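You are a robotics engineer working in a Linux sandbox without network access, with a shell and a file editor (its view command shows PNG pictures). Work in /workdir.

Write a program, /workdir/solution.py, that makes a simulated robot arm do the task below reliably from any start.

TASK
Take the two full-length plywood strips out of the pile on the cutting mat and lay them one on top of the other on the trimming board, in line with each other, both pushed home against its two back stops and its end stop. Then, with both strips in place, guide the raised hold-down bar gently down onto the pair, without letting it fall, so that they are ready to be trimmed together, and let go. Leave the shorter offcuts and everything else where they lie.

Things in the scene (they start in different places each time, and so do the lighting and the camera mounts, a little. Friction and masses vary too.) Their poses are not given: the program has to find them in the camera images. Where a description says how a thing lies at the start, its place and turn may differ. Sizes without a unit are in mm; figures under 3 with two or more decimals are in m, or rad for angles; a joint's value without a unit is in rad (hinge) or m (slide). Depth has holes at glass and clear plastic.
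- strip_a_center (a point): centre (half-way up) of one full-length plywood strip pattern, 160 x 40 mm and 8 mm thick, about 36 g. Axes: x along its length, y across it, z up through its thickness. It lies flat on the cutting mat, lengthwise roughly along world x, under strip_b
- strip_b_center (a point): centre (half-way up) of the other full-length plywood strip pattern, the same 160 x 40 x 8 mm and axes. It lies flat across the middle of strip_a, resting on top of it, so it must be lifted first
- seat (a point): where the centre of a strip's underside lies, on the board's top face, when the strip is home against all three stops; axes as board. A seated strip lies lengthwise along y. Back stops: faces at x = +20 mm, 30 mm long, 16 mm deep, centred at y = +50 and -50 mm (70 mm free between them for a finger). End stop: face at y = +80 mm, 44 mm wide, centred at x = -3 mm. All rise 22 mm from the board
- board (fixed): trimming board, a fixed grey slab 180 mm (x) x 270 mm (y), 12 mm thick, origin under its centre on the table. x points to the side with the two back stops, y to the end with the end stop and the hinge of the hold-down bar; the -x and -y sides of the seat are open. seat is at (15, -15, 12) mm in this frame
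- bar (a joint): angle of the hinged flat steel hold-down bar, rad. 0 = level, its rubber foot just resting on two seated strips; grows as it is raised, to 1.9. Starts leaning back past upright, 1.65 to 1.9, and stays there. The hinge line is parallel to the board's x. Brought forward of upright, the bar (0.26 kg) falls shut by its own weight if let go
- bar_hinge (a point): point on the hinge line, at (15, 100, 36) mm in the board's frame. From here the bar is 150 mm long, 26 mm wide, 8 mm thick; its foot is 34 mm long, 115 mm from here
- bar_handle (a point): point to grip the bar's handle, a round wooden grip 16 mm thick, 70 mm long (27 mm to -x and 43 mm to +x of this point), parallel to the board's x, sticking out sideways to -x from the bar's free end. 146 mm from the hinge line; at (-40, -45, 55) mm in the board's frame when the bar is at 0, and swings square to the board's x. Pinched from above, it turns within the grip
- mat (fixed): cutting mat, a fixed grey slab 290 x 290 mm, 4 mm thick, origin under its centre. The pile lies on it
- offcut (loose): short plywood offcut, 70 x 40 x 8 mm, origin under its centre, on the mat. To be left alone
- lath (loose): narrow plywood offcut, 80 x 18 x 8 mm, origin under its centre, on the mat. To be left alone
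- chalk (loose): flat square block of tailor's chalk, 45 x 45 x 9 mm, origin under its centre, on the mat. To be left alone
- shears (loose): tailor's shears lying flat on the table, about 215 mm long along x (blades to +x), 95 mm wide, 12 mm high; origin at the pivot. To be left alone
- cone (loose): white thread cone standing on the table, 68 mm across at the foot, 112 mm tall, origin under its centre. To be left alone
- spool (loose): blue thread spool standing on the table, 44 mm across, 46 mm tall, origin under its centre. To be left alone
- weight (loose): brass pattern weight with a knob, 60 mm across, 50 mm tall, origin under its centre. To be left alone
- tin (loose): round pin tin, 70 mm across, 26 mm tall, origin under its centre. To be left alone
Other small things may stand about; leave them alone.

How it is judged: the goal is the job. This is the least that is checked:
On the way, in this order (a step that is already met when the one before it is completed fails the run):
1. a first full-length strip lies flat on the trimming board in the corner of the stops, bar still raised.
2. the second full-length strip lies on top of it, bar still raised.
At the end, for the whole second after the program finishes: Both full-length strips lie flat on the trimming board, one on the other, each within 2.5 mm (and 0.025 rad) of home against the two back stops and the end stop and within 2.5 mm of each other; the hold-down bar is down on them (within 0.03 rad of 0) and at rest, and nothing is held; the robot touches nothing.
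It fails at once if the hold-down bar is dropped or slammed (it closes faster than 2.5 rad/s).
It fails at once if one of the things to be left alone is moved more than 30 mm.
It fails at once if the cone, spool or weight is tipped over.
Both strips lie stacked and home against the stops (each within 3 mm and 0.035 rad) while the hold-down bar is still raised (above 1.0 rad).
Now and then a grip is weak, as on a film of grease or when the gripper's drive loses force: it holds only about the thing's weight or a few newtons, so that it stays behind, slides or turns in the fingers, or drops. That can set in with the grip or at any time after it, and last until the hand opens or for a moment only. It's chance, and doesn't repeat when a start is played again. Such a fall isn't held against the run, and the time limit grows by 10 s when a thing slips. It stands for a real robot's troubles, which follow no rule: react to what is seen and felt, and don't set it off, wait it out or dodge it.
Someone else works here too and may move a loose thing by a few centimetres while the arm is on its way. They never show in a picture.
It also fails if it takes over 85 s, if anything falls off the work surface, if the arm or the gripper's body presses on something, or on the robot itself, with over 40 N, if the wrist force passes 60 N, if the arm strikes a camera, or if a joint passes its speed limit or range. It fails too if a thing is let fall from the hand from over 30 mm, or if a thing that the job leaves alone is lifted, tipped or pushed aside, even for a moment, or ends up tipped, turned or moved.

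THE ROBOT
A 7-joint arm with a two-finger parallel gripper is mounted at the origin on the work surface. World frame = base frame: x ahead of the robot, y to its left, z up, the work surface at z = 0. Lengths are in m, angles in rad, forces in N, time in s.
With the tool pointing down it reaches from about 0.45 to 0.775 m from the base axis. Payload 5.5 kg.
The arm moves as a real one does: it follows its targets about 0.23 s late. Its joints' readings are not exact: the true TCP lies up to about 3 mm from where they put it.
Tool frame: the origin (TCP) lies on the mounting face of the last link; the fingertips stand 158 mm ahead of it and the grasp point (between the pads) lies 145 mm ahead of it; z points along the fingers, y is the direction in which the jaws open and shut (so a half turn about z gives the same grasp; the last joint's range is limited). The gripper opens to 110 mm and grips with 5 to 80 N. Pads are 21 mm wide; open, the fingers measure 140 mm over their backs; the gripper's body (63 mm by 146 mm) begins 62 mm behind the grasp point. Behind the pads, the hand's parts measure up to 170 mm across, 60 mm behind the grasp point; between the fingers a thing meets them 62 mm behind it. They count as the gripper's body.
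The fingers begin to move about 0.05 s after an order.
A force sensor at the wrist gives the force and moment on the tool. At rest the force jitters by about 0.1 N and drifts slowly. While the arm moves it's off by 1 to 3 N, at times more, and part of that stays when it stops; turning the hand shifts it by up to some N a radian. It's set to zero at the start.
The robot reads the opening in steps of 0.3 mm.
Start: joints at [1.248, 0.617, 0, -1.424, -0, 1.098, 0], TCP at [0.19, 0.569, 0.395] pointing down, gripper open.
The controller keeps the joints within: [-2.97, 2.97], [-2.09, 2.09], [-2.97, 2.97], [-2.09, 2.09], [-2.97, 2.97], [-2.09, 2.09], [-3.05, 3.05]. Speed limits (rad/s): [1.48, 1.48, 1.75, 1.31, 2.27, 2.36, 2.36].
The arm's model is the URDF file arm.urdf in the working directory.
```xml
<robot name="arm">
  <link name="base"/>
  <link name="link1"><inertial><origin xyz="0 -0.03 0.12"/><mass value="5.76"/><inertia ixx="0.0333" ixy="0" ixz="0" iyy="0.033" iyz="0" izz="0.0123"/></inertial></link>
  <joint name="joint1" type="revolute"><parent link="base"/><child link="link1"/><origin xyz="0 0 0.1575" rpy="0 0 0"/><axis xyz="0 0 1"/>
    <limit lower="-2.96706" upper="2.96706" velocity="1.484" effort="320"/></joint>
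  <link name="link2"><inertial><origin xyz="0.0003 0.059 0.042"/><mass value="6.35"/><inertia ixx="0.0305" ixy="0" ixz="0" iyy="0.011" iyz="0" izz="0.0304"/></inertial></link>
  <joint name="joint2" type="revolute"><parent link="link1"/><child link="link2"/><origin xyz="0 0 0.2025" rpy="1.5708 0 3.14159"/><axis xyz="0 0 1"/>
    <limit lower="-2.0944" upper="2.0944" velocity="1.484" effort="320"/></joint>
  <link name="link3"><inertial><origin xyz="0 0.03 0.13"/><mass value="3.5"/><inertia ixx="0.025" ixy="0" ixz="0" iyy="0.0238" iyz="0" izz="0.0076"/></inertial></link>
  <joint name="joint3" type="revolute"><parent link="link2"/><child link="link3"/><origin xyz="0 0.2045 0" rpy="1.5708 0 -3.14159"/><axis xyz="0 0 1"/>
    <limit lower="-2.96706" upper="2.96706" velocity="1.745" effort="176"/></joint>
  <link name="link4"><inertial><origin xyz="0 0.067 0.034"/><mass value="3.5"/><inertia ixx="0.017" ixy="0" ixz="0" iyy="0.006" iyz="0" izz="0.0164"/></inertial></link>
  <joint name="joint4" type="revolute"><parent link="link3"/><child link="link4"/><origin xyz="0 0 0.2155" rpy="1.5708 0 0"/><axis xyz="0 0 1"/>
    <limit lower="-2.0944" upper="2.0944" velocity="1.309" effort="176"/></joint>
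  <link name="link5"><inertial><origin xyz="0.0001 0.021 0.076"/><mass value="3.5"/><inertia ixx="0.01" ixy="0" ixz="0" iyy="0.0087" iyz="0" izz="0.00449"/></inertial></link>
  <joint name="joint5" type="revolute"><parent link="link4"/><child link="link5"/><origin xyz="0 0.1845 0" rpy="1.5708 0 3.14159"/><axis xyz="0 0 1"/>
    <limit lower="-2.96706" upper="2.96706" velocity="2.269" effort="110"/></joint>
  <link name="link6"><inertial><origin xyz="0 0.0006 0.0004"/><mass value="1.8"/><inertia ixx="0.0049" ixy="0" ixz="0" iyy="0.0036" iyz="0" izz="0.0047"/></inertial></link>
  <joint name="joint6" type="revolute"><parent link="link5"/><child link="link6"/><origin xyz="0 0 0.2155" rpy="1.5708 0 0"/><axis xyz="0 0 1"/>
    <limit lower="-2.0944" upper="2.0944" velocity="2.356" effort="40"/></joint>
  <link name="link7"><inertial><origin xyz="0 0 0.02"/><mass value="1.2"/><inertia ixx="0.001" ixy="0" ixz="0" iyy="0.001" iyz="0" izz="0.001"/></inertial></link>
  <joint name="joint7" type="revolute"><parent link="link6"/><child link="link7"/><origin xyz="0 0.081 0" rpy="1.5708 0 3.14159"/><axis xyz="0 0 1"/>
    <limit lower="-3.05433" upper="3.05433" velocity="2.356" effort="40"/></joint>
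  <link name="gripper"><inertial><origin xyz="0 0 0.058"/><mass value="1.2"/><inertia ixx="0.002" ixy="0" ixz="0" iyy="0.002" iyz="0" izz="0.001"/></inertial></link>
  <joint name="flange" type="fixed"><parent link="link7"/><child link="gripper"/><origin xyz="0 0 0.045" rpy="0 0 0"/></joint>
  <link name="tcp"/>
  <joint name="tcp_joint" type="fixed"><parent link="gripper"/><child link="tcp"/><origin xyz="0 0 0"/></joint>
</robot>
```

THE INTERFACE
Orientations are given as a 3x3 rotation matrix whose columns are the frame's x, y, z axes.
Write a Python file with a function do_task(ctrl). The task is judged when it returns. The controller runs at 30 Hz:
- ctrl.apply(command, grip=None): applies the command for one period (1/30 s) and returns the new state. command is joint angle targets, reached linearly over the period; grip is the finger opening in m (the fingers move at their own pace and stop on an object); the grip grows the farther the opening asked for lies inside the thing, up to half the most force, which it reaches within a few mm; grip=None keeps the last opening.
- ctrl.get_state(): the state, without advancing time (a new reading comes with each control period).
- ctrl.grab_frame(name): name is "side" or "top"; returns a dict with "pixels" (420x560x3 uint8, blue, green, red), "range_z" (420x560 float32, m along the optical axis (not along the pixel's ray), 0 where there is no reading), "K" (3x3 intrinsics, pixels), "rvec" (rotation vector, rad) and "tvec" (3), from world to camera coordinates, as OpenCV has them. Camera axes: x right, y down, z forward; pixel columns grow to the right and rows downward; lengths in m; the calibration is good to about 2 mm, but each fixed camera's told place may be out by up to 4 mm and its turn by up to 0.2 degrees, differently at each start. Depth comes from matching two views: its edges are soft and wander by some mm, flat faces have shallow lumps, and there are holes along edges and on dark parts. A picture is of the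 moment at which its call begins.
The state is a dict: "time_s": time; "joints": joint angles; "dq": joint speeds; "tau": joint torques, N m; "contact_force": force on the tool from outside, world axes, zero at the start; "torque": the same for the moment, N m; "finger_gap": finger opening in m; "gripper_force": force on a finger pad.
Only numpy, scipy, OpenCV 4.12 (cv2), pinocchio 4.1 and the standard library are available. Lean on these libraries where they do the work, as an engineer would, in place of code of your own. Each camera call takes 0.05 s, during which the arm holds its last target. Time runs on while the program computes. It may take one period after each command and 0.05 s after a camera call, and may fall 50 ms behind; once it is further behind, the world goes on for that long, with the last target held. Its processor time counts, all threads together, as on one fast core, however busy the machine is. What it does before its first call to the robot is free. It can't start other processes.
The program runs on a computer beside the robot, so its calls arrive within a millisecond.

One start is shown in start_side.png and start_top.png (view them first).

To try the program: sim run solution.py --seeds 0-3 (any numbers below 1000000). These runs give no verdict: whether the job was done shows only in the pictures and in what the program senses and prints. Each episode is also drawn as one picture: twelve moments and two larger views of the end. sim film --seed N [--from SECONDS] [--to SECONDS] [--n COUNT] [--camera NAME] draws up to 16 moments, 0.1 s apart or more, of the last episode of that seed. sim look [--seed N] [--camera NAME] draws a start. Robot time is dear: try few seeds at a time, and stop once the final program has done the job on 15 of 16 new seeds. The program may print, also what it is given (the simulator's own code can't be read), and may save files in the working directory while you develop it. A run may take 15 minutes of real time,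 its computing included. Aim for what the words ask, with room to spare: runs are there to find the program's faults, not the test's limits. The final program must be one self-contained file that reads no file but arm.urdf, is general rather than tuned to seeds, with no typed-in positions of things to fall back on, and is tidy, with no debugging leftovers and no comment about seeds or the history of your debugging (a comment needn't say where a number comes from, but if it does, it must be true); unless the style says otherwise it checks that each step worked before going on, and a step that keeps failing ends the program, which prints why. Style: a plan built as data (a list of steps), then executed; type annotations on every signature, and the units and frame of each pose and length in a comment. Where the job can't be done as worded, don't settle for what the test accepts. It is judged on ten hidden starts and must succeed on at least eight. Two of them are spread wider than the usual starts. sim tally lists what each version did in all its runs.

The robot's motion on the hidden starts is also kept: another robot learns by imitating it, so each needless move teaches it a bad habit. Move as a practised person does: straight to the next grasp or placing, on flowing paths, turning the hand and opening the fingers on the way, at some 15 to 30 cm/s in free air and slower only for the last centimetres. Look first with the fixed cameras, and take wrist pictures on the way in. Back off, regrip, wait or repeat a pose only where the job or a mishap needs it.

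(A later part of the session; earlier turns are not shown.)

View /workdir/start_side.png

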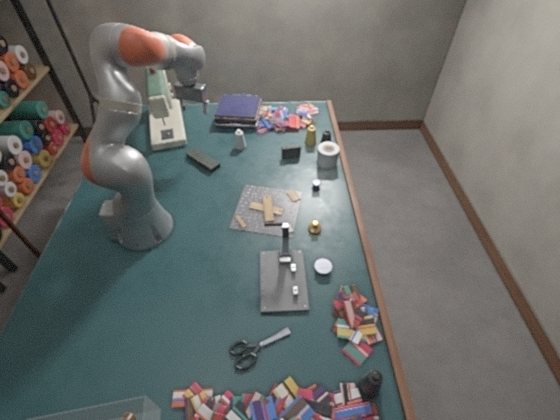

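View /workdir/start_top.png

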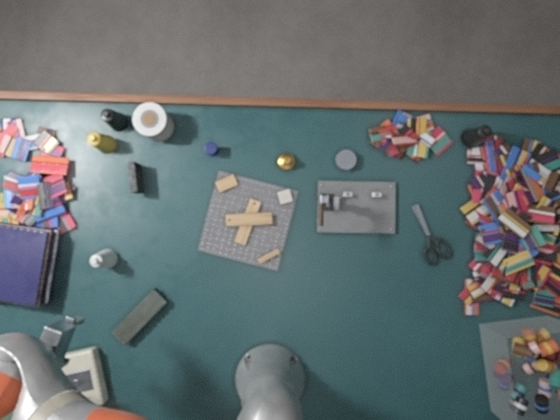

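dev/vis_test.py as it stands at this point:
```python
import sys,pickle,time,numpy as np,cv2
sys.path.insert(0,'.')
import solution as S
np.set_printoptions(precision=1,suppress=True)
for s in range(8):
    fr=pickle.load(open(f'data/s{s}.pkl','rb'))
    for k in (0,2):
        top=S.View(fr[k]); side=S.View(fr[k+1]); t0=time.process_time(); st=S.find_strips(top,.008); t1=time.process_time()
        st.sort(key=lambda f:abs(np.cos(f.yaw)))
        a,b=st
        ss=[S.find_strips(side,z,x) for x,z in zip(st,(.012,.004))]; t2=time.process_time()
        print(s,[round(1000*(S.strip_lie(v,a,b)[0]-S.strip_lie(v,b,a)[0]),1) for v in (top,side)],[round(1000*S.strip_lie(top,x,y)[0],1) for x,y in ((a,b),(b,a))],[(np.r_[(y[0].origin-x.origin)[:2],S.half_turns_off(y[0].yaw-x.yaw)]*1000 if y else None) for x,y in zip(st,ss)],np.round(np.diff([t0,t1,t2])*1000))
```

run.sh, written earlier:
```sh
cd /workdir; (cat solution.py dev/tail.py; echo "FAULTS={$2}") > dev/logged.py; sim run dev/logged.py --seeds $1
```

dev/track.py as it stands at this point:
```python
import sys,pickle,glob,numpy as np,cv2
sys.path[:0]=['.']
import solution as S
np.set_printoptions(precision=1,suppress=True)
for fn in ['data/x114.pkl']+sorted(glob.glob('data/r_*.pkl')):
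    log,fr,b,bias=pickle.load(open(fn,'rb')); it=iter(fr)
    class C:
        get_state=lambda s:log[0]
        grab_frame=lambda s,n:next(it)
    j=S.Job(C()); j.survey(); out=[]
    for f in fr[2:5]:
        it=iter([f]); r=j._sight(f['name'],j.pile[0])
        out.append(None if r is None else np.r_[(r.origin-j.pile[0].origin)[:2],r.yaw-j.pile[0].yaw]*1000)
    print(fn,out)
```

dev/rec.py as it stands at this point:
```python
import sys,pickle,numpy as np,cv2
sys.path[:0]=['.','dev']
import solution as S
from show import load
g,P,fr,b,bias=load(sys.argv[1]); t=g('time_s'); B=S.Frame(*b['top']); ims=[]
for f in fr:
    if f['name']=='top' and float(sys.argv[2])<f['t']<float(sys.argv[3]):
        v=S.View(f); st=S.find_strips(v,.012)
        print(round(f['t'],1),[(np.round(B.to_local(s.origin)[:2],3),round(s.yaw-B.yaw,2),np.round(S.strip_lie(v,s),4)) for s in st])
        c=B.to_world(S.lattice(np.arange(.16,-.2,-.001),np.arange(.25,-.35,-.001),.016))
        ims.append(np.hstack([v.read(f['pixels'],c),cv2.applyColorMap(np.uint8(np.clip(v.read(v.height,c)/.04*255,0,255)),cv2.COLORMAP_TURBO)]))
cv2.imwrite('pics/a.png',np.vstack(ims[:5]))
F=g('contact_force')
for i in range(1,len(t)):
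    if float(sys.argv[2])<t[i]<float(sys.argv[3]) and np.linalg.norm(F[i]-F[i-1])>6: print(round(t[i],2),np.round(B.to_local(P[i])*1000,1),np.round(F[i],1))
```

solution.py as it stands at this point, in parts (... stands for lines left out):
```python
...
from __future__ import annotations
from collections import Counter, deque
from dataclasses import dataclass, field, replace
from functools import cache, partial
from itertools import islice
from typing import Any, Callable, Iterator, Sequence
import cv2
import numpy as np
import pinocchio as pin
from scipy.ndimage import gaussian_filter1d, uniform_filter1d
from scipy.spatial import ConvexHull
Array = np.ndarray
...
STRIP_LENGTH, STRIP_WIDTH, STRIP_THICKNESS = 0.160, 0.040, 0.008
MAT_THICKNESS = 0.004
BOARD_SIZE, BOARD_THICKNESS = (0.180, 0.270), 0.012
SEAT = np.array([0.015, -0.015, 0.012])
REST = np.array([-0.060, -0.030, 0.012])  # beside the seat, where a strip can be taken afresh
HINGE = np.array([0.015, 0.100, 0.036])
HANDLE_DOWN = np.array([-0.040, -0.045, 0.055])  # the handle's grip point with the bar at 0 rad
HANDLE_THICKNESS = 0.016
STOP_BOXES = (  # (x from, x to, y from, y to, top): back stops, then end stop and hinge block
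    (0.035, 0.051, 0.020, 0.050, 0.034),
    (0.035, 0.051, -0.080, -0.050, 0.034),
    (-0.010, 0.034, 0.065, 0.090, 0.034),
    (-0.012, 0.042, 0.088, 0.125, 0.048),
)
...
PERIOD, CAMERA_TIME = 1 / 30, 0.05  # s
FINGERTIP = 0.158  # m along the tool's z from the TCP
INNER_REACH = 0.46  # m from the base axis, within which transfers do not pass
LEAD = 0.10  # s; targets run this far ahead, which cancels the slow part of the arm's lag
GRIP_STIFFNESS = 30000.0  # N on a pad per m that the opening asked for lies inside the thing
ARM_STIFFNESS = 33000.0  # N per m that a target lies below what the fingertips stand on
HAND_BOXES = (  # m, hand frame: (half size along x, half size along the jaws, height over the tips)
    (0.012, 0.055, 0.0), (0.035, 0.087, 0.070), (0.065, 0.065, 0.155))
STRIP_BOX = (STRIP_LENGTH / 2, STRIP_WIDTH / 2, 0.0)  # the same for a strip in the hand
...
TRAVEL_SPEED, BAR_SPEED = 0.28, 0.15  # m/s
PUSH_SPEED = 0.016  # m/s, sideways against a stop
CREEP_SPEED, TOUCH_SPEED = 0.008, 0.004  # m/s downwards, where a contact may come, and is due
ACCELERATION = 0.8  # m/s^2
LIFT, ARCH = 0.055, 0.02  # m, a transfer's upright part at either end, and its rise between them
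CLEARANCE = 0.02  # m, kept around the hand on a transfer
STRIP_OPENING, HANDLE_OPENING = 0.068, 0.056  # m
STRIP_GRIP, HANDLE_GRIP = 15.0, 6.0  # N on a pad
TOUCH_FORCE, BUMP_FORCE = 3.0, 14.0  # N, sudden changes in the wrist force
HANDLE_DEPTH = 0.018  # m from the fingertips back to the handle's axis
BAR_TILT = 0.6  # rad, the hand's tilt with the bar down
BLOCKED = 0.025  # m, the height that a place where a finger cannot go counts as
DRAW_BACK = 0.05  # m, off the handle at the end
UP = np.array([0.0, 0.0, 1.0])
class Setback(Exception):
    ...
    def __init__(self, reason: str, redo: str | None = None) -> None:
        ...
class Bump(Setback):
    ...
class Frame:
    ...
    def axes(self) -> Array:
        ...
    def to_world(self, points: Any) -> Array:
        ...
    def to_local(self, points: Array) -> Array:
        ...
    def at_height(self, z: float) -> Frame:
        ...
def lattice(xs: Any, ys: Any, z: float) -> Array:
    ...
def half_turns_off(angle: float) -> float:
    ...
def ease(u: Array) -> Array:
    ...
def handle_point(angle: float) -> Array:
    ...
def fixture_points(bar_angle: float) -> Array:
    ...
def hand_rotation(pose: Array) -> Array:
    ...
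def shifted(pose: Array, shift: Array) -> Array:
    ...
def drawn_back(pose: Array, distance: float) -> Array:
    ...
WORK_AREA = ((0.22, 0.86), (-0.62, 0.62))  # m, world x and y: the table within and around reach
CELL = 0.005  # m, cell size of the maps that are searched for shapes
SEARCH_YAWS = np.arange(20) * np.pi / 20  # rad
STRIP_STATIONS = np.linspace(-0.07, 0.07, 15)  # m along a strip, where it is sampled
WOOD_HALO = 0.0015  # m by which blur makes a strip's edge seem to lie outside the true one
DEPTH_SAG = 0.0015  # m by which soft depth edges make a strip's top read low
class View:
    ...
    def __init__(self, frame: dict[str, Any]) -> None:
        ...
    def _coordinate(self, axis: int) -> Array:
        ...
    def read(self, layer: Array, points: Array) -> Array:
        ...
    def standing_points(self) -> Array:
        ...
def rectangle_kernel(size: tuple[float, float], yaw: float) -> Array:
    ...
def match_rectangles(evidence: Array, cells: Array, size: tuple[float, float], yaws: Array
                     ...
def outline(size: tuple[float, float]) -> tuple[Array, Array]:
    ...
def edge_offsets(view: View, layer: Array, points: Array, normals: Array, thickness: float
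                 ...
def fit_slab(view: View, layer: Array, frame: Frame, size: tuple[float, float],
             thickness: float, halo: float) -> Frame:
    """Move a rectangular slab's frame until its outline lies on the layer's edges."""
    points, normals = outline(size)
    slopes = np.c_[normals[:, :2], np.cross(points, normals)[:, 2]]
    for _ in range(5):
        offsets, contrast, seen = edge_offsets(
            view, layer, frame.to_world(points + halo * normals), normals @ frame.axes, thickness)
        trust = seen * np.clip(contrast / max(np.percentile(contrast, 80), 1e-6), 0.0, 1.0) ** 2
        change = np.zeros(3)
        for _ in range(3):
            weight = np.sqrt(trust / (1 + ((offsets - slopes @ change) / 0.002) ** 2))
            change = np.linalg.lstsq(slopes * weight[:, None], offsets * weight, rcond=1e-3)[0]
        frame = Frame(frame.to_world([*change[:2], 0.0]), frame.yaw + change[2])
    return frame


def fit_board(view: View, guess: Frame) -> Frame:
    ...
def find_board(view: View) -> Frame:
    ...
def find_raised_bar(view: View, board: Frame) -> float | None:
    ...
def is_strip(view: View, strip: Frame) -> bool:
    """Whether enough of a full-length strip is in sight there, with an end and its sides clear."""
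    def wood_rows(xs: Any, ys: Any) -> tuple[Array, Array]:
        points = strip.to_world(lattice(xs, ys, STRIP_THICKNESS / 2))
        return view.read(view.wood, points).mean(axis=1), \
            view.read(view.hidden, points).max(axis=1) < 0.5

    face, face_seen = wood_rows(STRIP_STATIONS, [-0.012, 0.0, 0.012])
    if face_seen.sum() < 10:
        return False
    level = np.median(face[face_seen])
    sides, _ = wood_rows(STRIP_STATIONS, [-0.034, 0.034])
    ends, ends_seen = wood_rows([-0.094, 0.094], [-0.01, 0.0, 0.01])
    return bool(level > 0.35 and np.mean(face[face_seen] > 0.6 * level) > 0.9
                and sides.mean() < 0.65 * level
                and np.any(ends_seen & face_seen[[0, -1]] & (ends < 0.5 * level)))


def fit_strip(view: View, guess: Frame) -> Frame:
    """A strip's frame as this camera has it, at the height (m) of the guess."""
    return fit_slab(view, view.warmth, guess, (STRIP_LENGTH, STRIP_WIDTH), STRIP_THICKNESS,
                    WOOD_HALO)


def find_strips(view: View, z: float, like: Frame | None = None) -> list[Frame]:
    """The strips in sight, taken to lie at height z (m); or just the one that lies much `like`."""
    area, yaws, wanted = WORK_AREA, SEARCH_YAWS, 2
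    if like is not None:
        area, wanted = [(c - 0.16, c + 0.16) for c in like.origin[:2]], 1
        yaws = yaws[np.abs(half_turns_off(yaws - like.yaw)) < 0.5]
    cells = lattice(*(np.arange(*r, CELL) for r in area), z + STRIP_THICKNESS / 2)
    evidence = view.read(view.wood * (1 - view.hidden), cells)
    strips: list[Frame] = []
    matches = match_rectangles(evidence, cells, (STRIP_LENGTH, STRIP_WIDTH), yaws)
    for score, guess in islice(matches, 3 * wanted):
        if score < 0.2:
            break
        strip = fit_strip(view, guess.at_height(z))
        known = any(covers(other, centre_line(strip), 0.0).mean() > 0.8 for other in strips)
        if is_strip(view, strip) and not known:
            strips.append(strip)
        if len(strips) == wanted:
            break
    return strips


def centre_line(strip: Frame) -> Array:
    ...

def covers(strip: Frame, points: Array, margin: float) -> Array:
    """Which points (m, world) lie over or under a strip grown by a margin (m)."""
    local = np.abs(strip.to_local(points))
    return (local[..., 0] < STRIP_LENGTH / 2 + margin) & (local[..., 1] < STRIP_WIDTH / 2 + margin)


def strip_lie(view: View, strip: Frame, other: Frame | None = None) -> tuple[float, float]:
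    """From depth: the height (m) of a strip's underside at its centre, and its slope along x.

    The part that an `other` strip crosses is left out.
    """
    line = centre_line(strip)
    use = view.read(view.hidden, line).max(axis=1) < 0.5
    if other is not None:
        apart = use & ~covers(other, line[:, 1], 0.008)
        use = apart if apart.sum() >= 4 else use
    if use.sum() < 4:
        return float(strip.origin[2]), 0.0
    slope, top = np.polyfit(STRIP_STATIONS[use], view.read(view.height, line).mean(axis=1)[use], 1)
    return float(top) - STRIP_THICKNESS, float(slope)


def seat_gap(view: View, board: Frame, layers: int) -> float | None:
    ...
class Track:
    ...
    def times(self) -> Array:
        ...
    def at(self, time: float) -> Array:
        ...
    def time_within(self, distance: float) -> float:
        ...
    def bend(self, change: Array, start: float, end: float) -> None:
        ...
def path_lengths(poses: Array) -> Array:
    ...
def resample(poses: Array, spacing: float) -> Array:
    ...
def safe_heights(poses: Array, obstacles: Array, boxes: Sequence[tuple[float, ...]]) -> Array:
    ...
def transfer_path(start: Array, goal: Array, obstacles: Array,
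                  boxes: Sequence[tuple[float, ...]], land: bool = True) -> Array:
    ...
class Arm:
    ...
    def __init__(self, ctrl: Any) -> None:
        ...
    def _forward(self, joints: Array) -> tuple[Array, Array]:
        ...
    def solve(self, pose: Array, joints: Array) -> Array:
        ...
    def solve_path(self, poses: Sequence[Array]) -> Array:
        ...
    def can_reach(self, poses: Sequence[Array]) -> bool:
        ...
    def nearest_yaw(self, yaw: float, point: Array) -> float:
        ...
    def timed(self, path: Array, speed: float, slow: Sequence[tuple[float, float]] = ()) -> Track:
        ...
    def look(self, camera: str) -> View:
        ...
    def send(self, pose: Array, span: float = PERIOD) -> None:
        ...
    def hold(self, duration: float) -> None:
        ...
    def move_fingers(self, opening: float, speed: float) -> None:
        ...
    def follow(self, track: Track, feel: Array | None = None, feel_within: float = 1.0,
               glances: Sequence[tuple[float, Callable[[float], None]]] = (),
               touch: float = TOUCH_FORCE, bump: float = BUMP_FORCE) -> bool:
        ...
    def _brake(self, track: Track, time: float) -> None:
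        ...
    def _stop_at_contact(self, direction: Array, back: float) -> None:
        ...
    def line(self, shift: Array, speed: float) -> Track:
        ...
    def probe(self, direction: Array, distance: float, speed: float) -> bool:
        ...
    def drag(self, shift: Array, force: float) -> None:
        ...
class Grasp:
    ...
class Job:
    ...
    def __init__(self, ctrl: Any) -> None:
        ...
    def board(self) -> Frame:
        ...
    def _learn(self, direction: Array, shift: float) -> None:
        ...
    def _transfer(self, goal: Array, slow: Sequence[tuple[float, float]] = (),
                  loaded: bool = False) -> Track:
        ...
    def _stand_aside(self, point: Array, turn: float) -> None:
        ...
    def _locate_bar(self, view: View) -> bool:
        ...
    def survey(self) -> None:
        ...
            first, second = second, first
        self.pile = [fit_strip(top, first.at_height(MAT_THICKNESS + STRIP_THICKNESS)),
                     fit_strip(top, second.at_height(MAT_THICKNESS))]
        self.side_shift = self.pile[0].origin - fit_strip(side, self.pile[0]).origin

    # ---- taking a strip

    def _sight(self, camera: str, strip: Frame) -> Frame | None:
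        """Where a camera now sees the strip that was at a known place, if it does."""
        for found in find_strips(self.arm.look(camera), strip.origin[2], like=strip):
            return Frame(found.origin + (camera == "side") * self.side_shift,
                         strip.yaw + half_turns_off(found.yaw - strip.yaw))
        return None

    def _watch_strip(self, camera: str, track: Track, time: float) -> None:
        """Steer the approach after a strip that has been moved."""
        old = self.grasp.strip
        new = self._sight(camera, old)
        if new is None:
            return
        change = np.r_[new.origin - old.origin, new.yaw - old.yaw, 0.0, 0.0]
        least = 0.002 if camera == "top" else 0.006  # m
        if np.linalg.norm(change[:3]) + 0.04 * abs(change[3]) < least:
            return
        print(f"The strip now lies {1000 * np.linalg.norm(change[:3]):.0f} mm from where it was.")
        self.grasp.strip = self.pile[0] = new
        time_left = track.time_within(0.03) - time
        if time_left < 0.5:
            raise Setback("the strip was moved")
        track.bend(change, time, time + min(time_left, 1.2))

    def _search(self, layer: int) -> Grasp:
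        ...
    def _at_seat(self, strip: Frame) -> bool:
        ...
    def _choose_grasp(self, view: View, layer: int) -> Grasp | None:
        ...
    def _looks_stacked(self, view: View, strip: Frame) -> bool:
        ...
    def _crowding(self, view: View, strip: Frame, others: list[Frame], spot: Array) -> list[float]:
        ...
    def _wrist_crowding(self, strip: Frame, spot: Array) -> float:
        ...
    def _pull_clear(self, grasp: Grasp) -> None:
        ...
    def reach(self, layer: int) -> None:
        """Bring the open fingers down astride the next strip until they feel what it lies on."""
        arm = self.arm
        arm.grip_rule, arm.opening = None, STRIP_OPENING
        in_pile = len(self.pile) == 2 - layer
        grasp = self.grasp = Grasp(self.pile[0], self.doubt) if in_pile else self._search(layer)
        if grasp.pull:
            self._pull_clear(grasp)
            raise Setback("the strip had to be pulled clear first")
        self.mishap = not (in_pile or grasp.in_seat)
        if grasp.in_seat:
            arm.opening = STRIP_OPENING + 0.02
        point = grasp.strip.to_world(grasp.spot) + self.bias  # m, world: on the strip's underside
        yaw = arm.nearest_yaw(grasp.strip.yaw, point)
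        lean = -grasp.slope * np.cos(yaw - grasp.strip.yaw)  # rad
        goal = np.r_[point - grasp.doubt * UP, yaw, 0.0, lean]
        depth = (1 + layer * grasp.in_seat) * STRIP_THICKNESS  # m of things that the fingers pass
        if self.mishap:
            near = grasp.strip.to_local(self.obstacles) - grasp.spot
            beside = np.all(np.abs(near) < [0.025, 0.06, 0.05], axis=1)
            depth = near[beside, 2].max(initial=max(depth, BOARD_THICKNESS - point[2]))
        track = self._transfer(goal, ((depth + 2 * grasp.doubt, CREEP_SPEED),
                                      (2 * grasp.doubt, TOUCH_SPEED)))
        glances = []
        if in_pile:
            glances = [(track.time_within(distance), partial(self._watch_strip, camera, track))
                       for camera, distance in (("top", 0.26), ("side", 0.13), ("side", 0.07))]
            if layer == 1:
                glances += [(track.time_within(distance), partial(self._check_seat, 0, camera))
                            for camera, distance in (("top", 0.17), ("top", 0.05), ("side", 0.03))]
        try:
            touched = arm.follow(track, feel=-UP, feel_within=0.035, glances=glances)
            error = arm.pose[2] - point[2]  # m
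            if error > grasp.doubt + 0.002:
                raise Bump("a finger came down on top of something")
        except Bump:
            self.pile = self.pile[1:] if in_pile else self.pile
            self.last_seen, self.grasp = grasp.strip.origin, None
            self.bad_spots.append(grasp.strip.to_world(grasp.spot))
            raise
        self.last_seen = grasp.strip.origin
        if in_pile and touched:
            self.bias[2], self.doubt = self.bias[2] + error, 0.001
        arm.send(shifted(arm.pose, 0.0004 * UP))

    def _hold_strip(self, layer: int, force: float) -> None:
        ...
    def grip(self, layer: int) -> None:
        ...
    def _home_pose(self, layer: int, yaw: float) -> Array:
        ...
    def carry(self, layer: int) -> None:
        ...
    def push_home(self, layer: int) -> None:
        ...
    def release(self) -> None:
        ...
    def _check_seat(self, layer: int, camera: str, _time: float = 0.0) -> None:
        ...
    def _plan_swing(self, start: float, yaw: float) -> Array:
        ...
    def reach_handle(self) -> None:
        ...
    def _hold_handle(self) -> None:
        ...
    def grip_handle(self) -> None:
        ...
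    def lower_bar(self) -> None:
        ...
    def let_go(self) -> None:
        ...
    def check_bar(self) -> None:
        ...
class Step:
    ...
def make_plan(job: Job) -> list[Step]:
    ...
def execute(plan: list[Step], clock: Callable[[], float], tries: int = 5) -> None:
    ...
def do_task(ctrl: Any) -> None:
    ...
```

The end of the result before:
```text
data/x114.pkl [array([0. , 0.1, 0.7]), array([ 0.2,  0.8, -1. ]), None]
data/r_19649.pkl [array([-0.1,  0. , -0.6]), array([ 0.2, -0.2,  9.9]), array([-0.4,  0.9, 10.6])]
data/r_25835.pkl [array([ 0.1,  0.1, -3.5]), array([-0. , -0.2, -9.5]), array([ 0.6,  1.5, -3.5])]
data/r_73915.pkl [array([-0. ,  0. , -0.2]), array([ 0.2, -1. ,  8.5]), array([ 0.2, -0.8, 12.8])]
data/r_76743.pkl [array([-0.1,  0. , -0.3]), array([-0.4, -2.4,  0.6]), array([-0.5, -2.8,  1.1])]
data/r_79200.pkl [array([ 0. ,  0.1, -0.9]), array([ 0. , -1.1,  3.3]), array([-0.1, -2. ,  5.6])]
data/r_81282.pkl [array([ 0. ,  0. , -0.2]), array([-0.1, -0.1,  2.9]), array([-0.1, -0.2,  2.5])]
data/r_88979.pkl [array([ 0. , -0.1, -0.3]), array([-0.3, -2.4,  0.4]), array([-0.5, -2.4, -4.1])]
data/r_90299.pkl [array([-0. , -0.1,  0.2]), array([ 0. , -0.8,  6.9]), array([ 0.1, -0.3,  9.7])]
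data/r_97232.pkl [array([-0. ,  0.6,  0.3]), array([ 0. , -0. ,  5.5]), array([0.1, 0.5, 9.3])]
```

```bash
cd /workdir; cp solution.py dev/old_solution.py; python3 - <<'E'
s=open('solution.py').read()
def rep(a,b,new):
    global s
    i=s.index(a); j=s.index(b,i); s=s[:i]+new+s[j:]
def sub(a,b):
    global s
    assert s.count(a)==1,(a,s.count(a)); s=s.replace(a,b)
sub('''            weight = np.sqrt(trust / (1 + ((offsets - slopes @ change) / 0.002) ** 2))
            change = np.linalg.lstsq(slopes * weight[:, None], offsets * weight, rcond=1e-3)[0]
''','''            weighted = slopes.T * trust / (1 + ((offsets - slopes @ change) / 0.002) ** 2)
            change = np.linalg.solve(weighted @ slopes + damping, weighted @ offsets)
''')
sub('''    slopes = np.c_[normals[:, :2], np.cross(points, normals)[:, 2]]
''','''    slopes = np.c_[normals[:, :2], np.cross(points, normals)[:, 2]]
    damping = np.diag([0.1, 0.1, 1e-3])  # holds still what hidden edges leave undecided
''')
sub('''def strip_lie(''','''def fits_better(view: View, new: Frame, old: Frame) -> bool:
    """Whether the wood in sight speaks clearly for a strip's new place against its old one."""
    span = np.arange(-0.16, 0.16, 0.003)
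    cells = old.to_world(lattice(span, span, STRIP_THICKNESS / 2))
    wood, seen = view.read(view.wood, cells), view.read(view.hidden, cells) < 0.5
    now, before = covers(new, cells, 0.0) & seen, covers(old, cells, 0.0) & seen
    if not now.any():
        return False
    votes = np.clip(2 * wood / max(np.median(wood[now]), 0.1) - 1.2, -1.0, 0.6)
    return bool((votes[now].sum() - votes[before].sum()) * 0.003 ** 2 > 1.5e-4)  # m^2


def strip_lie(''')
rep('    def _sight(self','    def _watch_strip','''    def _sight(self, camera: str, strip: Frame) -> Frame | None:
        """Where a camera now sees the strip that was at a known place, if that is clear."""
        view, shift = self.arm.look(camera), (camera == "side") * self.side_shift
        old = Frame(strip.origin - shift, strip.yaw)
        for new in find_strips(view, old.origin[2], like=old):
            turn = half_turns_off(new.yaw - old.yaw)  # rad
            close = np.linalg.norm(new.origin - old.origin) + 0.04 * abs(turn) < 0.006
            if close or fits_better(view, new, old):
                return Frame(new.origin + shift, old.yaw + turn)
        return None

''')
sub('''            self.pile = self.pile[1:] if in_pile else self.pile
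            self.last_seen, self.grasp = grasp.strip.origin, None
            self.bad_spots.append(grasp.strip.to_world(grasp.spot))
''','''            if in_pile:
                self.pile.pop(0)
            else:
                self.bad_spots.append(grasp.strip.to_world(grasp.spot))
            self.last_seen, self.grasp = grasp.strip.origin, None
''')
open('solution.py','w').write(s)
E
cat > dev/track.py <<'E'
import sys,pickle,glob,numpy as np,cv2,collections
sys.path[:0]=['.','dev']
import solution as N, old_solution as O
for S in (O,N):
  rng=np.random.default_rng(0); cnt=collections.Counter()
  for fn in ['data/x114.pkl']*3+sorted(glob.glob('data/r_*.pkl'))+[f'data/s{i}.pkl' for i in range(8)]:
    d=pickle.load(open(fn,'rb')); fr=d if isinstance(d,list) else d[1]; it=iter(fr)
    class C:
        get_state=lambda s:dict(joints=np.array([1.248,.617,0,-1.424,0,1.098,0]),contact_force=np.zeros(3),finger_gap=.11)
        grab_frame=lambda s,n:next(it)
    j=S.Job(C()); j.survey(); p=j.pile[0]
    for f in [f for f in fr[2:5] if f['name']=='side']:
        v=S.View(f); h0=v.hidden.copy(); j.arm.look=lambda c:v
        for k in range(40):
            v.hidden=h0.copy()
            for b in range(rng.integers(0,3)):
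                q=p.to_world([rng.choice([-1,1])*rng.uniform(.05,.11),rng.uniform(-.04,.04),0])-j.side_shift
                u=v._projection@np.r_[q,1]; cv2.circle(v.hidden,tuple(np.int32(u[:2]/u[2])),int(rng.integers(3,7)),1,-1)
            moved=k%2; a=rng.uniform(0,6.3); r=rng.uniform(.02,.045)*moved
            old=S.Frame(p.origin+[r*np.cos(a),r*np.sin(a),0],p.yaw+moved*rng.uniform(-.2,.2))
            n=j._sight('side',old)
            cnt[('moved' if moved else 'still','unseen' if n is None else 'right' if np.linalg.norm(n.origin-p.origin)<.009 else 'WRONG')]+=1
  print(S.__name__,sorted(cnt.items()))
E
python3 dev/track.py; OMP_NUM_THREADS=1 python3 dev/vis_test.py | cut -c1-130 | sed -n '1~2p'
```

```text
old_solution [(('moved', 'WRONG'), 50), (('moved', 'right'), 468), (('moved', 'unseen'), 122), (('still', 'WRONG'), 39), (('still', 'right'), 472), (('still', 'unseen'), 129)]
solution [(('moved', 'WRONG'), 41), (('moved', 'right'), 465), (('moved', 'unseen'), 134), (('still', 'right'), 455), (('still', 'unseen'), 185)]
0 [5.2, 8.9] [9.8, 4.6] [array([-5.3,  0.6,  1.8]), array([-6.2, -0.4,  4.5])] [114.  26.]
1 [9.4, 5.3] [13.3, 3.9] [array([  4.6, -11. ,   1.5]), array([ 4.4, -8.9,  0.6])] [81. 22.]
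2 [6.7, 6.8] [10.7, 4.0] [array([-1.2,  4. ,  8.7]), array([-0.9,  3.4, -3.5])] [78. 22.]
3 [6.5, 11.1] [9.2, 2.7] [array([ 1.3, -5. , -1.4]), array([ 1.3, -1.8, -3.9])] [81. 22.]
4 [8.6, 5.7] [10.9, 2.3] [array([-0.3,  1.8,  5.8]), array([ 0.3,  1.5, -2.7])] [98. 29.]
5 [9.9, 8.3] [12.6, 2.7] [array([-1.6,  3.2,  0.2]), array([-1.4,  4.9, 18.4])] [95. 23.]
6 [9.3, 4.3] [10.7, 1.4] [array([  3.3,   4.8, -10.1]), array([4. , 5.3, 5.1])] [99. 28.]
7 [8.3, 5.7] [11.2, 2.9] [array([-2.5,  3.6,  9.5]), None] [90. 33.]
```

```bash
cd /workdir; cp solution.py dev/old_solution.py; python3 - <<'E'
s=open('solution.py').read()
a='''    evidence = view.read(view.wood * (1 - view.hidden), cells)
'''
assert s.count(a)==1
s=s.replace(a,'''    evidence = view.read(np.where(view.hidden > 0, np.float32(0.35), view.wood), cells)
''')
open('solution.py','w').write(s)
t=open('dev/track.py').read()
t=t.replace("            cnt[(","            if S is N and n is not None and np.linalg.norm(n.origin-p.origin)>.009: W.append(np.r_[p.to_local(n.origin)[:2]*1000,S.half_turns_off(n.yaw-p.yaw)*100])\n            cnt[(").replace("for S in (O,N):","W=[]\nfor S in (O,N):")+"print(np.round(W).astype(int).tolist())\n"
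open('dev/track.py','w').write(t)
E
python3 dev/track.py
```

```text
old_solution [(('moved', 'WRONG'), 41), (('moved', 'right'), 465), (('moved', 'unseen'), 134), (('still', 'right'), 455), (('still', 'unseen'), 185)]
solution [(('moved', 'WRONG'), 39), (('moved', 'right'), 471), (('moved', 'unseen'), 130), (('still', 'right'), 473), (('still', 'unseen'), 167)]
[[-40, 16, 70], [-40, 16, 70], [31, 1, -4], [-41, 13, 63], [-48, 2, 29], [30, -22, 64], [-41, 8, 47], [31, -16, 55], [-40, 9, 49], [31, -22, 65], [-39, 14, 75], [41, 0, -4], [13, -31, 66], [-42, 13, 63], [30, -19, 63], [30, -18, 56], [31, -21, 64], [30, -22, 65], [-41, 7, 40], [30, -19, 57], [-40, 15, 73], [-39, 15, 71], [-39, 15, 72], [31, -19, 59], [30, -20, 61], [29, -22, 71], [28, -18, 73], [-53, 6, 76], [-46, -6, -36], [9, -6, 19], [32, -12, 54], [32, -5, 31], [24, -18, 49], [-34, 20, 69], [8, -30, 55], [24, -18, 53], [-51, 12, 81], [6, -9, 22], [33, -4, 28]]
```

```bash
cd /workdir; python3 - <<'E'
s=open('solution.py').read()
a='''        if is_strip(view, strip) and not known:
'''
assert s.count(a)==1
s=s.replace(a,'''        settled = abs(strip.yaw - guess.yaw) < 0.2  # a fit that drifts has caught on other edges
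        if settled and not known and is_strip(view, strip):
''')
open('solution.py','w').write(s)
E
python3 dev/track.py | tail -2; python3 - <<'E'
import sys,pickle,glob,numpy as np
sys.path[:0]=['/workdir','/workdir/dev']
import solution as N, old_solution as O
n=d=0
for fn in glob.glob('/workdir/data/r_*.pkl'):
    for f in pickle.load(open(fn,'rb'))[1]:
        if f['name']=='top':
            a,b=(len(S.find_strips(S.View(f),.012)) for S in (O,N)); n+=1
            if a!=b: d+=1; print(fn,round(f['t'],1),a,b)
print(n,d)
E
awk 'length>100' solution.py
```

```text
solution [(('moved', 'WRONG'), 32), (('moved', 'right'), 463), (('moved', 'unseen'), 145), (('still', 'right'), 471), (('still', 'unseen'), 169)]
[[-40, 16, 70], [-40, 16, 70], [-41, 13, 63], [30, -22, 64], [-41, 8, 47], [31, -16, 55], [-40, 9, 49], [31, -22, 65], [-39, 14, 75], [13, -31, 66], [-42, 13, 63], [30, -19, 63], [30, -18, 56], [31, -21, 64], [30, -22, 65], [-41, 7, 40], [30, -19, 57], [-40, 15, 73], [-39, 15, 71], [-39, 15, 72], [31, -19, 59], [30, -20, 61], [29, -22, 71], [28, -18, 73], [-53, 6, 76], [-46, -6, -36], [16, -36, 69], [32, -12, 54], [24, -18, 49], [-34, 20, 69], [8, -30, 55], [24, -18, 53]]
/workdir/data/r_19649.pkl 8.9 1 2
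/workdir/data/r_19649.pkl 30.7 2 1
91 2
```

```bash
cd /workdir; python3 - <<'E'
s=open('solution.py').read()
def sub(a,b):
    global s
    assert s.count(a)==1,(a,s.count(a)); s=s.replace(a,b)
sub('''        settled = abs(strip.yaw - guess.yaw) < 0.2  # a fit that drifts has caught on other edges
        if settled and not known and is_strip(view, strip):
''','''        if not known and is_strip(view, strip):
''')
i=s.index('    def wood_rows'); j=s.index('def fit_strip')
s=s[:i]+'''    def wood_rows(xs: Any, ys: Any) -> tuple[Array, Array]:
        """Wood at a lattice (m, strip frame), and which of its rows are in sight."""
        points = strip.to_world(lattice(xs, ys, STRIP_THICKNESS / 2))
        return view.read(view.wood, points), view.read(view.hidden, points).max(axis=1) < 0.5

    face, face_seen = wood_rows(STRIP_STATIONS, [-0.014, 0.0, 0.014])
    if face_seen.sum() < 10:
        return False
    level = np.median(face[face_seen])
    sides, sides_seen = wood_rows(STRIP_STATIONS, [-0.034, 0.034])
    ends, ends_seen = wood_rows([-0.094, 0.094], [-0.01, 0.0, 0.01])
    filled = np.mean(face[face_seen].min(axis=1) > 0.55 * level) > 0.9
    narrow = np.sum(sides_seen & (sides.max(axis=1) < 0.5 * level)) >= 3
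    ended = np.any(ends_seen & face_seen[[0, -1]] & (ends.mean(axis=1) < 0.5 * level))
    return bool(level > 0.35 and filled and narrow and ended)


'''+s[j:]
open('solution.py','w').write(s)
E
cat > dev/cmp.py <<'E'
import sys,pickle,glob,numpy as np
sys.path[:0]=['/workdir','/workdir/dev']
import solution as N, old_solution as O
n=d=0
for fn in glob.glob('/workdir/data/r_*.pkl')+glob.glob('/workdir/data/s?.pkl'):
    D=pickle.load(open(fn,'rb'))
    for f in (D if isinstance(D,list) else D[1]):
        if f['name']=='top':
            a,b=(len(S.find_strips(S.View(f),.012)) for S in (O,N)); n+=1
            if a!=b: d+=1; print(fn,round(f.get('t',0),1),a,b)
print(n,d)
E
python3 dev/track.py | tail -2; python3 dev/cmp.py
```

```text
solution [(('moved', 'WRONG'), 5), (('moved', 'right'), 452), (('moved', 'unseen'), 183), (('still', 'right'), 459), (('still', 'unseen'), 181)]
[[41, 0, -4], [-46, -6, -36], [32, -12, 54], [-1, 10, -18], [33, -4, 28]]
/workdir/data/r_19649.pkl 8.9 1 2
/workdir/data/r_19649.pkl 22.9 2 1
123 2
```

```bash
cd /workdir; python3 - <<'E'
s=open('solution.py').read()
a="    narrow = np.sum(sides_seen & (sides.max(axis=1) < 0.5 * level)) >= 3\n"
assert s.count(a)==1
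s=s.replace(a,"    narrow = np.all(np.sum(sides[sides_seen] < 0.5 * level, axis=0) >= 3)\n")
open('solution.py','w').write(s)
E
python3 dev/track.py | tail -2; python3 dev/cmp.py; python3 - <<'E'
import sys,pickle,numpy as np,cv2
sys.path[:0]=['/workdir']
import solution as S
rng=np.random.default_rng(1)
for ang in (30,40,50,60):
  ok=0
  for sd in range(8):
    f=dict(pickle.load(open(f'/workdir/data/s{sd}.pkl','rb'))[0]); v=S.View(f); st=S.find_strips(v,.008); c=st[0].origin
    wood=np.median(v.read(f['pixels'],S.centre_line(st[0])).reshape(-1,3),0); mat=v.read(f['pixels'],c+S.lattice(np.linspace(-.1,.1,30),np.linspace(-.1,.1,30),0)).reshape(-1,3); mat=np.percentile(mat,30,axis=0)
    big=cv2.resize(f['pixels'],None,fx=4,fy=4,interpolation=cv2.INTER_NEAREST)
    def poly(fr,hx,hy,col):
        q=fr.to_world([[hx,hy,.004],[-hx,hy,.004],[-hx,-hy,.004],[hx,-hy,.004]])@v._projection[:,:3].T+v._projection[:,3]
        cv2.fillPoly(big,[np.int32((q[:,:2]/q[:,2:]+.5)*4)],[float(x) for x in col])
    poly(st[0],.1,.1,mat); y=rng.uniform(0,3.14); T=[S.Frame(c,y),S.Frame(c+[.005,.004,0],y+np.radians(ang))]
    for t in T: poly(t,.08,.02,wood)
    f['pixels']=cv2.GaussianBlur(cv2.resize(big,(560,420),interpolation=cv2.INTER_AREA),(0,0),1.5)
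    r=S.find_strips(S.View(f),.008)
    ok+=len(r)==2 and all(min(np.linalg.norm((a.origin-t.origin)[:2])+.08*abs(S.half_turns_off(a.yaw-t.yaw)) for a in r)<.006 for t in T)
  print(ang,ok,'of 8')
E
```

```text
solution [(('moved', 'WRONG'), 5), (('moved', 'right'), 460), (('moved', 'unseen'), 175), (('still', 'right'), 463), (('still', 'unseen'), 177)]
[[41, 0, -4], [-46, -6, -36], [32, -12, 54], [-1, 10, -18], [33, -4, 28]]
/workdir/data/r_19649.pkl 8.9 1 2
/workdir/data/r_19649.pkl 22.9 2 1
123 2
30 8 of 8
40 8 of 8
50 8 of 8
60 8 of 8
```

```bash
cd /workdir; sh dev/run.sh 114 "'carry strip 1':('weak',0.0,0.25,0.0402),'reach for strip 2':('move',.02,-.025,.1,1)" | grep -v ': done'; sim run solution.py --seeds 200-207 > out1.txt; grep -v ': done\|printed\|drawn' out1.txt; grep -c 'check the bar: done' out1.txt
```

```text
seed 114: ran (45.84 s, 0.11 s of it while the program computed)
  peaks (forces smoothed over 0.04 s; joint_speed as a share of its limit): {'wrist_N': 35.9, 'joint_speed': 0.71}
  printed:
    INJECT carry strip 1 ('weak', 0.0, 0.25, 0.0402)
      6.3 s  carry strip 1: the strip is not between the fingers
    INJECT reach for strip 2 ('move', 0.02, -0.025, 0.1, 1)
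    The top camera has strip 1 0.3 mm from home.
     22.5 s  reach for strip 2: a finger came down on top of something
    The top camera has strip 2 0.9 mm from home.
    tag 77274 bias [ 2.5  5.2 -0.7] touch [ 2.5 -1.2  2.4  6.2] board [ 0.462 -0.283] 0.06
seed 114 drawn, picture: /workdir/pics/film_52_114.png
1 run
seed 200: ran (32.63 s, 0.12 s of it while the program computed)
  peaks (forces smoothed over 0.04 s; joint_speed as a share of its limit): {'wrist_N': 16.5, 'joint_speed': 0.71}
    The top camera has strip 1 0.5 mm from home.
    The top camera has strip 2 1.7 mm from home.
seed 201: ran (33.61 s, 0.06 s of it while the program computed)
  peaks (forces smoothed over 0.04 s; joint_speed as a share of its limit): {'wrist_N': 17.33, 'joint_speed': 0.7}
    The top camera has strip 1 0.4 mm from home.
    The top camera has strip 2 0.0 mm from home.
seed 202: ran (32.47 s, 0.12 s of it while the program computed)
  peaks (forces smoothed over 0.04 s; joint_speed as a share of its limit): {'wrist_N': 16.51, 'joint_speed': 0.71}
    The top camera has strip 1 0.7 mm from home.
    The top camera has strip 2 1.7 mm from home.
seed 203: ran (32.72 s, 0.09 s of it while the program computed)
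  peaks (forces smoothed over 0.04 s; joint_speed as a share of its limit): {'wrist_N': 18.16, 'joint_speed': 0.72}
    The top camera has strip 1 0.4 mm from home.
    The top camera has strip 2 0.7 mm from home.
seed 204: ran (33.62 s, 0.07 s of it while the program computed)
  peaks (forces smoothed over 0.04 s; joint_speed as a share of its limit): {'wrist_N': 21.39, 'joint_speed': 0.68}
    The top camera has strip 1 0.6 mm from home.
    The top camera has strip 2 0.6 mm from home.
seed 205: ran (31.87 s, 0.09 s of it while the program computed)
  peaks (forces smoothed over 0.04 s; joint_speed as a share of its limit): {'wrist_N': 20.59, 'joint_speed': 0.71}
    The top camera has strip 1 0.9 mm from home.
    The top camera has strip 2 1.0 mm from home.
seed 206: ran (32.42 s, 0.09 s of it while the program computed)
  peaks (forces smoothed over 0.04 s; joint_speed as a share of its limit): {'wrist_N': 19.29, 'joint_speed': 0.71}
    The top camera has strip 1 0.0 mm from home.
    The top camera has strip 2 0.0 mm from home.
seed 207: ran (33.88 s, 0.1 s of it while the program computed)
  peaks (forces smoothed over 0.04 s; joint_speed as a share of its limit): {'wrist_N': 16.24, 'joint_speed': 0.72}
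    The top camera has strip 1 0.0 mm from home.
    The top camera has strip 2 0.9 mm from home.
8 run
8
```

```bash
cd /workdir; sim run solution.py --seeds 208-215 > out2.txt; grep -v ': done\|printed\|drawn' out2.txt; grep -c 'check the bar: done' out2.txt; sim tally
python3 - <<'E'
import cv2,glob,numpy as np
ims=[]
for s in range(200,216):
    im=cv2.imread(sorted(glob.glob(f'pics/film_*_{s}.png'))[-1])[675:,:600][140:330,130:450]
    im=cv2.resize(im,None,fx=1.5,fy=1.5,interpolation=cv2.INTER_CUBIC); cv2.putText(im,str(s),(5,20),0,.7,(0,255,255),2); ims.append(im)
cv2.imwrite('pics/a.png',np.vstack([np.hstack(ims[i:i+4]) for i in range(0,16,4)]))
E
grep -n "print(" solution.py; grep -in "seed\|debug" solution.py; awk 'length>100' solution.py
```

View /workdir/pics/a.png

```text
seed 208: ran (32.21 s, 0.11 s of it while the program computed)
  peaks (forces smoothed over 0.04 s; joint_speed as a share of its limit): {'wrist_N': 15.43, 'joint_speed': 0.71}
    The top camera has strip 1 0.9 mm from home.
    The top camera has strip 2 0.4 mm from home.
seed 209: ran (33.42 s, 0.11 s of it while the program computed)
  peaks (forces smoothed over 0.04 s; joint_speed as a share of its limit): {'wrist_N': 20.1, 'joint_speed': 0.71}
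    The top camera has strip 1 0.4 mm from home.
    The top camera has strip 2 0.7 mm from home.
seed 210: ran (32.72 s, 0.11 s of it while the program computed)
  peaks (forces smoothed over 0.04 s; joint_speed as a share of its limit): {'wrist_N': 15.85, 'joint_speed': 0.71}
    The top camera has strip 1 0.2 mm from home.
    The top camera has strip 2 0.0 mm from home.
seed 211: ran (31.84 s, 0.11 s of it while the program computed)
  peaks (forces smoothed over 0.04 s; joint_speed as a share of its limit): {'wrist_N': 22.52, 'joint_speed': 0.71}
    The top camera has strip 1 0.4 mm from home.
    The top camera has strip 2 0.1 mm from home.
seed 212: ran (32.71 s, 0.09 s of it while the program computed)
  peaks (forces smoothed over 0.04 s; joint_speed as a share of its limit): {'wrist_N': 16.86, 'joint_speed': 0.73}
    The top camera has strip 1 0.3 mm from home.
    The top camera has strip 2 0.9 mm from home.
seed 213: ran (33.5 s, 0.08 s of it while the program computed)
  peaks (forces smoothed over 0.04 s; joint_speed as a share of its limit): {'wrist_N': 14.98, 'joint_speed': 0.74}
    The top camera has strip 1 1.1 mm from home.
    The top camera has strip 2 0.6 mm from home.
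seed 214: ran (34.08 s, 0.1 s of it while the program computed)
  peaks (forces smoothed over 0.04 s; joint_speed as a share of its limit): {'wrist_N': 18.52, 'joint_speed': 0.7}
    The top camera has strip 1 0.0 mm from home.
    The top camera has strip 2 0.1 mm from home.
seed 215: ran (32.52 s, 0.1 s of it while the program computed)
  peaks (forces smoothed over 0.04 s; joint_speed as a share of its limit): {'wrist_N': 17.12, 'joint_speed': 0.7}
    The top camera has strip 1 1.2 mm from home.
    The top camera has strip 2 0.7 mm from home.
8 run
8
versions 1-7: 26 runs
version 8, dev/logged.py: 1 runs, on seeds 2; peak wrist force 16 N, highest fall 48 mm, largest shift of a thing to be left alone 0 mm
version 9, dev/logged.py: 1 runs, on seeds 5; peak wrist force 29 N, highest fall 90 mm, largest shift of a thing to be left alone 0 mm
version 10, dev/logged.py: 1 runs, on seeds 7; peak wrist force 48 N, highest fall 65 mm, largest shift of a thing to be left alone 0 mm
version 11, dev/logged.py: 1 runs, on seeds 7; peak wrist force 20 N, highest fall 70 mm, largest shift of a thing to be left alone 0 mm
version 12, dev/logged.py: 1 runs, on seeds 5; peak wrist force 22 N, highest fall 90 mm, largest shift of a thing to be left alone 0 mm
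version 13, dev/logged.py: 1 runs, on seeds 7; peak wrist force 24 N, highest fall 4 mm, largest shift of a thing to be left alone 0 mm
version 14, dev/logged.py: 1 runs, on seeds 8; peak wrist force 19 N, highest fall 0 mm, largest shift of a thing to be left alone 0 mm
version 15, dev/logged.py: 1 runs, on seeds 9; peak wrist force 19 N, highest fall 12 mm, largest shift of a thing to be left alone 0 mm
version 16, solution.py: 16 runs, on seeds 100-115; peak wrist force 46 N, highest fall 0 mm, largest shift of a thing to be left alone 0 mm
version 17, dev/logged.py: 1 runs, on seeds 114; peak wrist force 22 N, highest fall 0 mm, largest shift of a thing to be left alone 0 mm
version 18, dev/logged.py: 1 runs, on seeds 114; peak wrist force 36 N, highest fall 0 mm, largest shift of a thing to be left alone 0 mm
version 19, solution.py as it stands: 16 runs, on seeds 200-215; peak wrist force 22 N, highest fall 0 mm, largest shift of a thing to be left alone 0 mm
826:        print(f"The strip now lies {1000 * np.linalg.norm(change[:3]):.0f} mm from where it was.")
1086:        print(f"The {camera} camera has strip {layer + 1} {1000 * max(gap, 0.0):.1f} mm from home.")
1231:            print(f"{clock():5.1f} s  {step.name}: done")
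1234:            print(f"{clock():5.1f} s  {step.name}: {setback}")
1237:                print(f"Giving up: '{step.name}' failed {tries} times, last because {setback}.")
```

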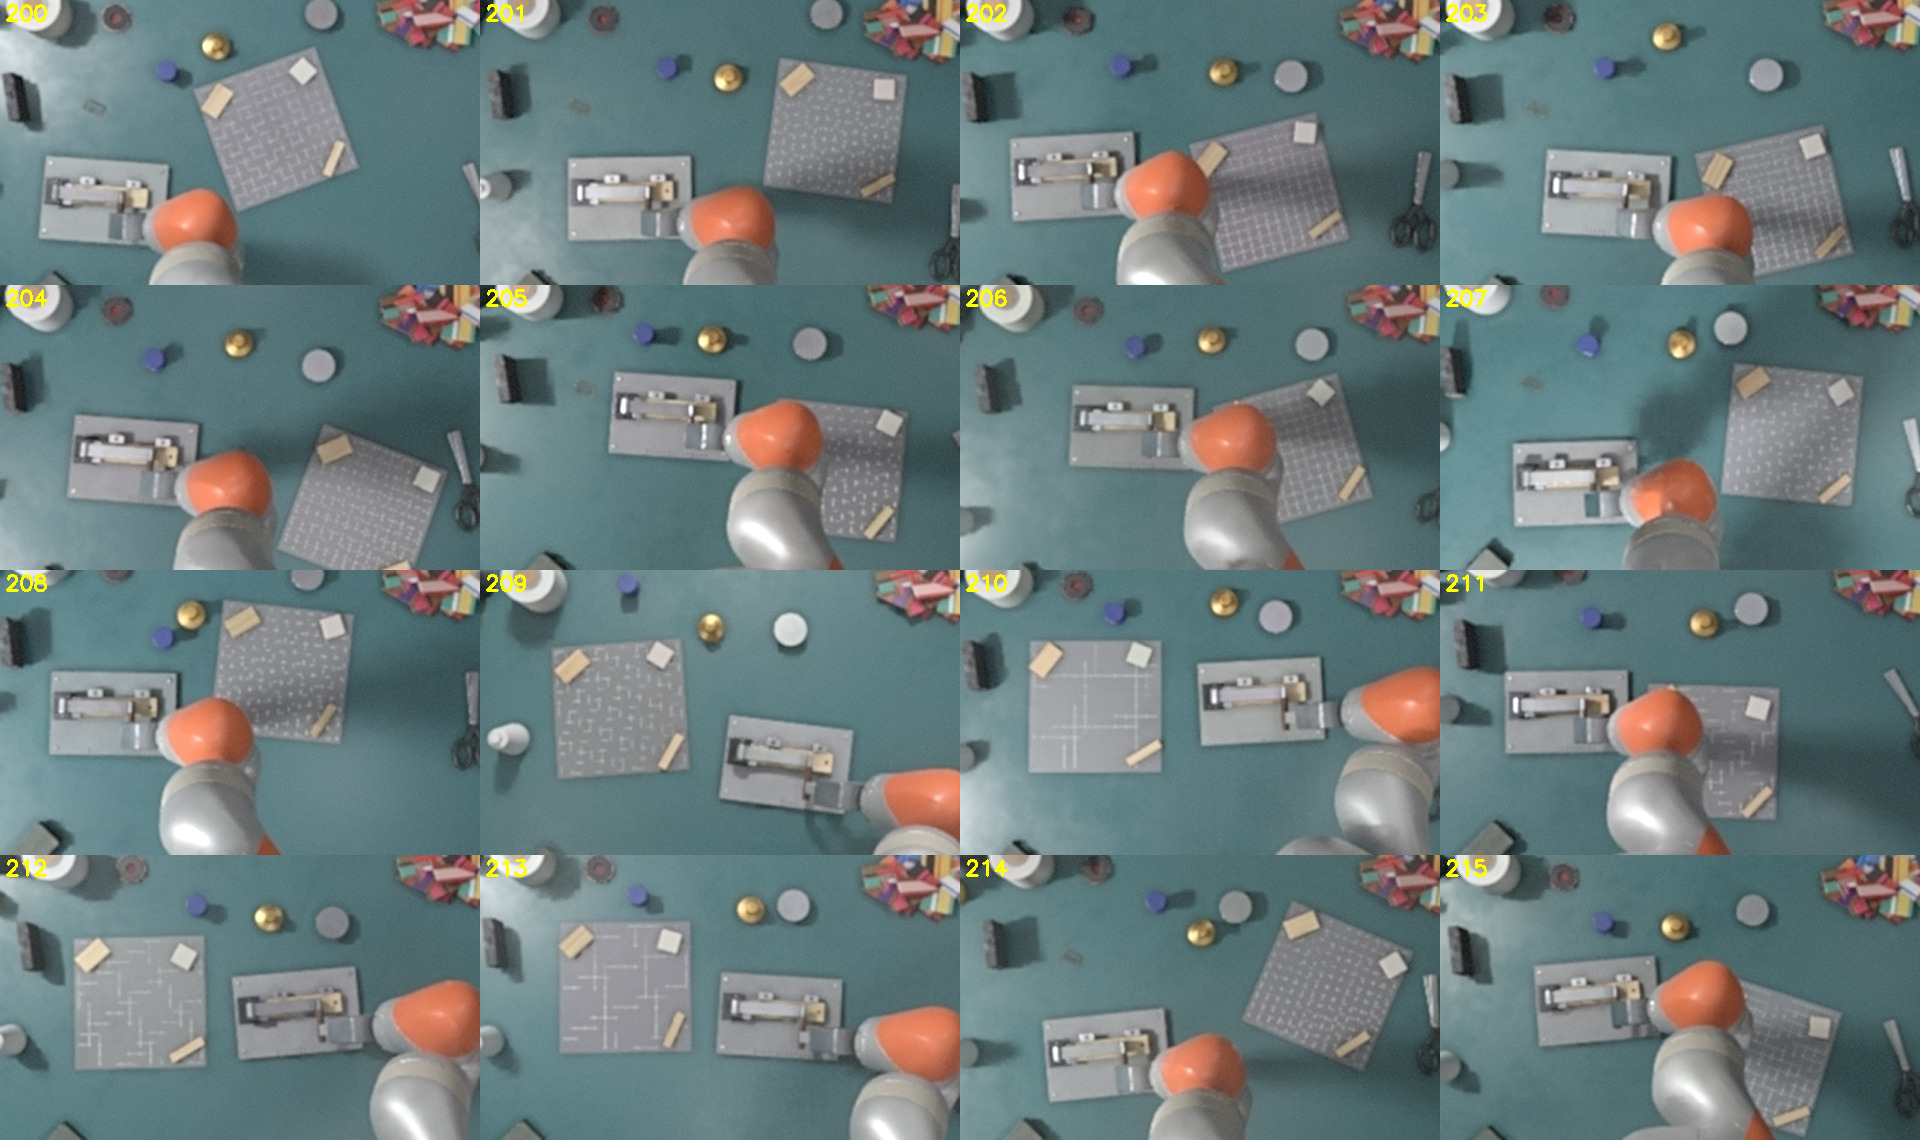

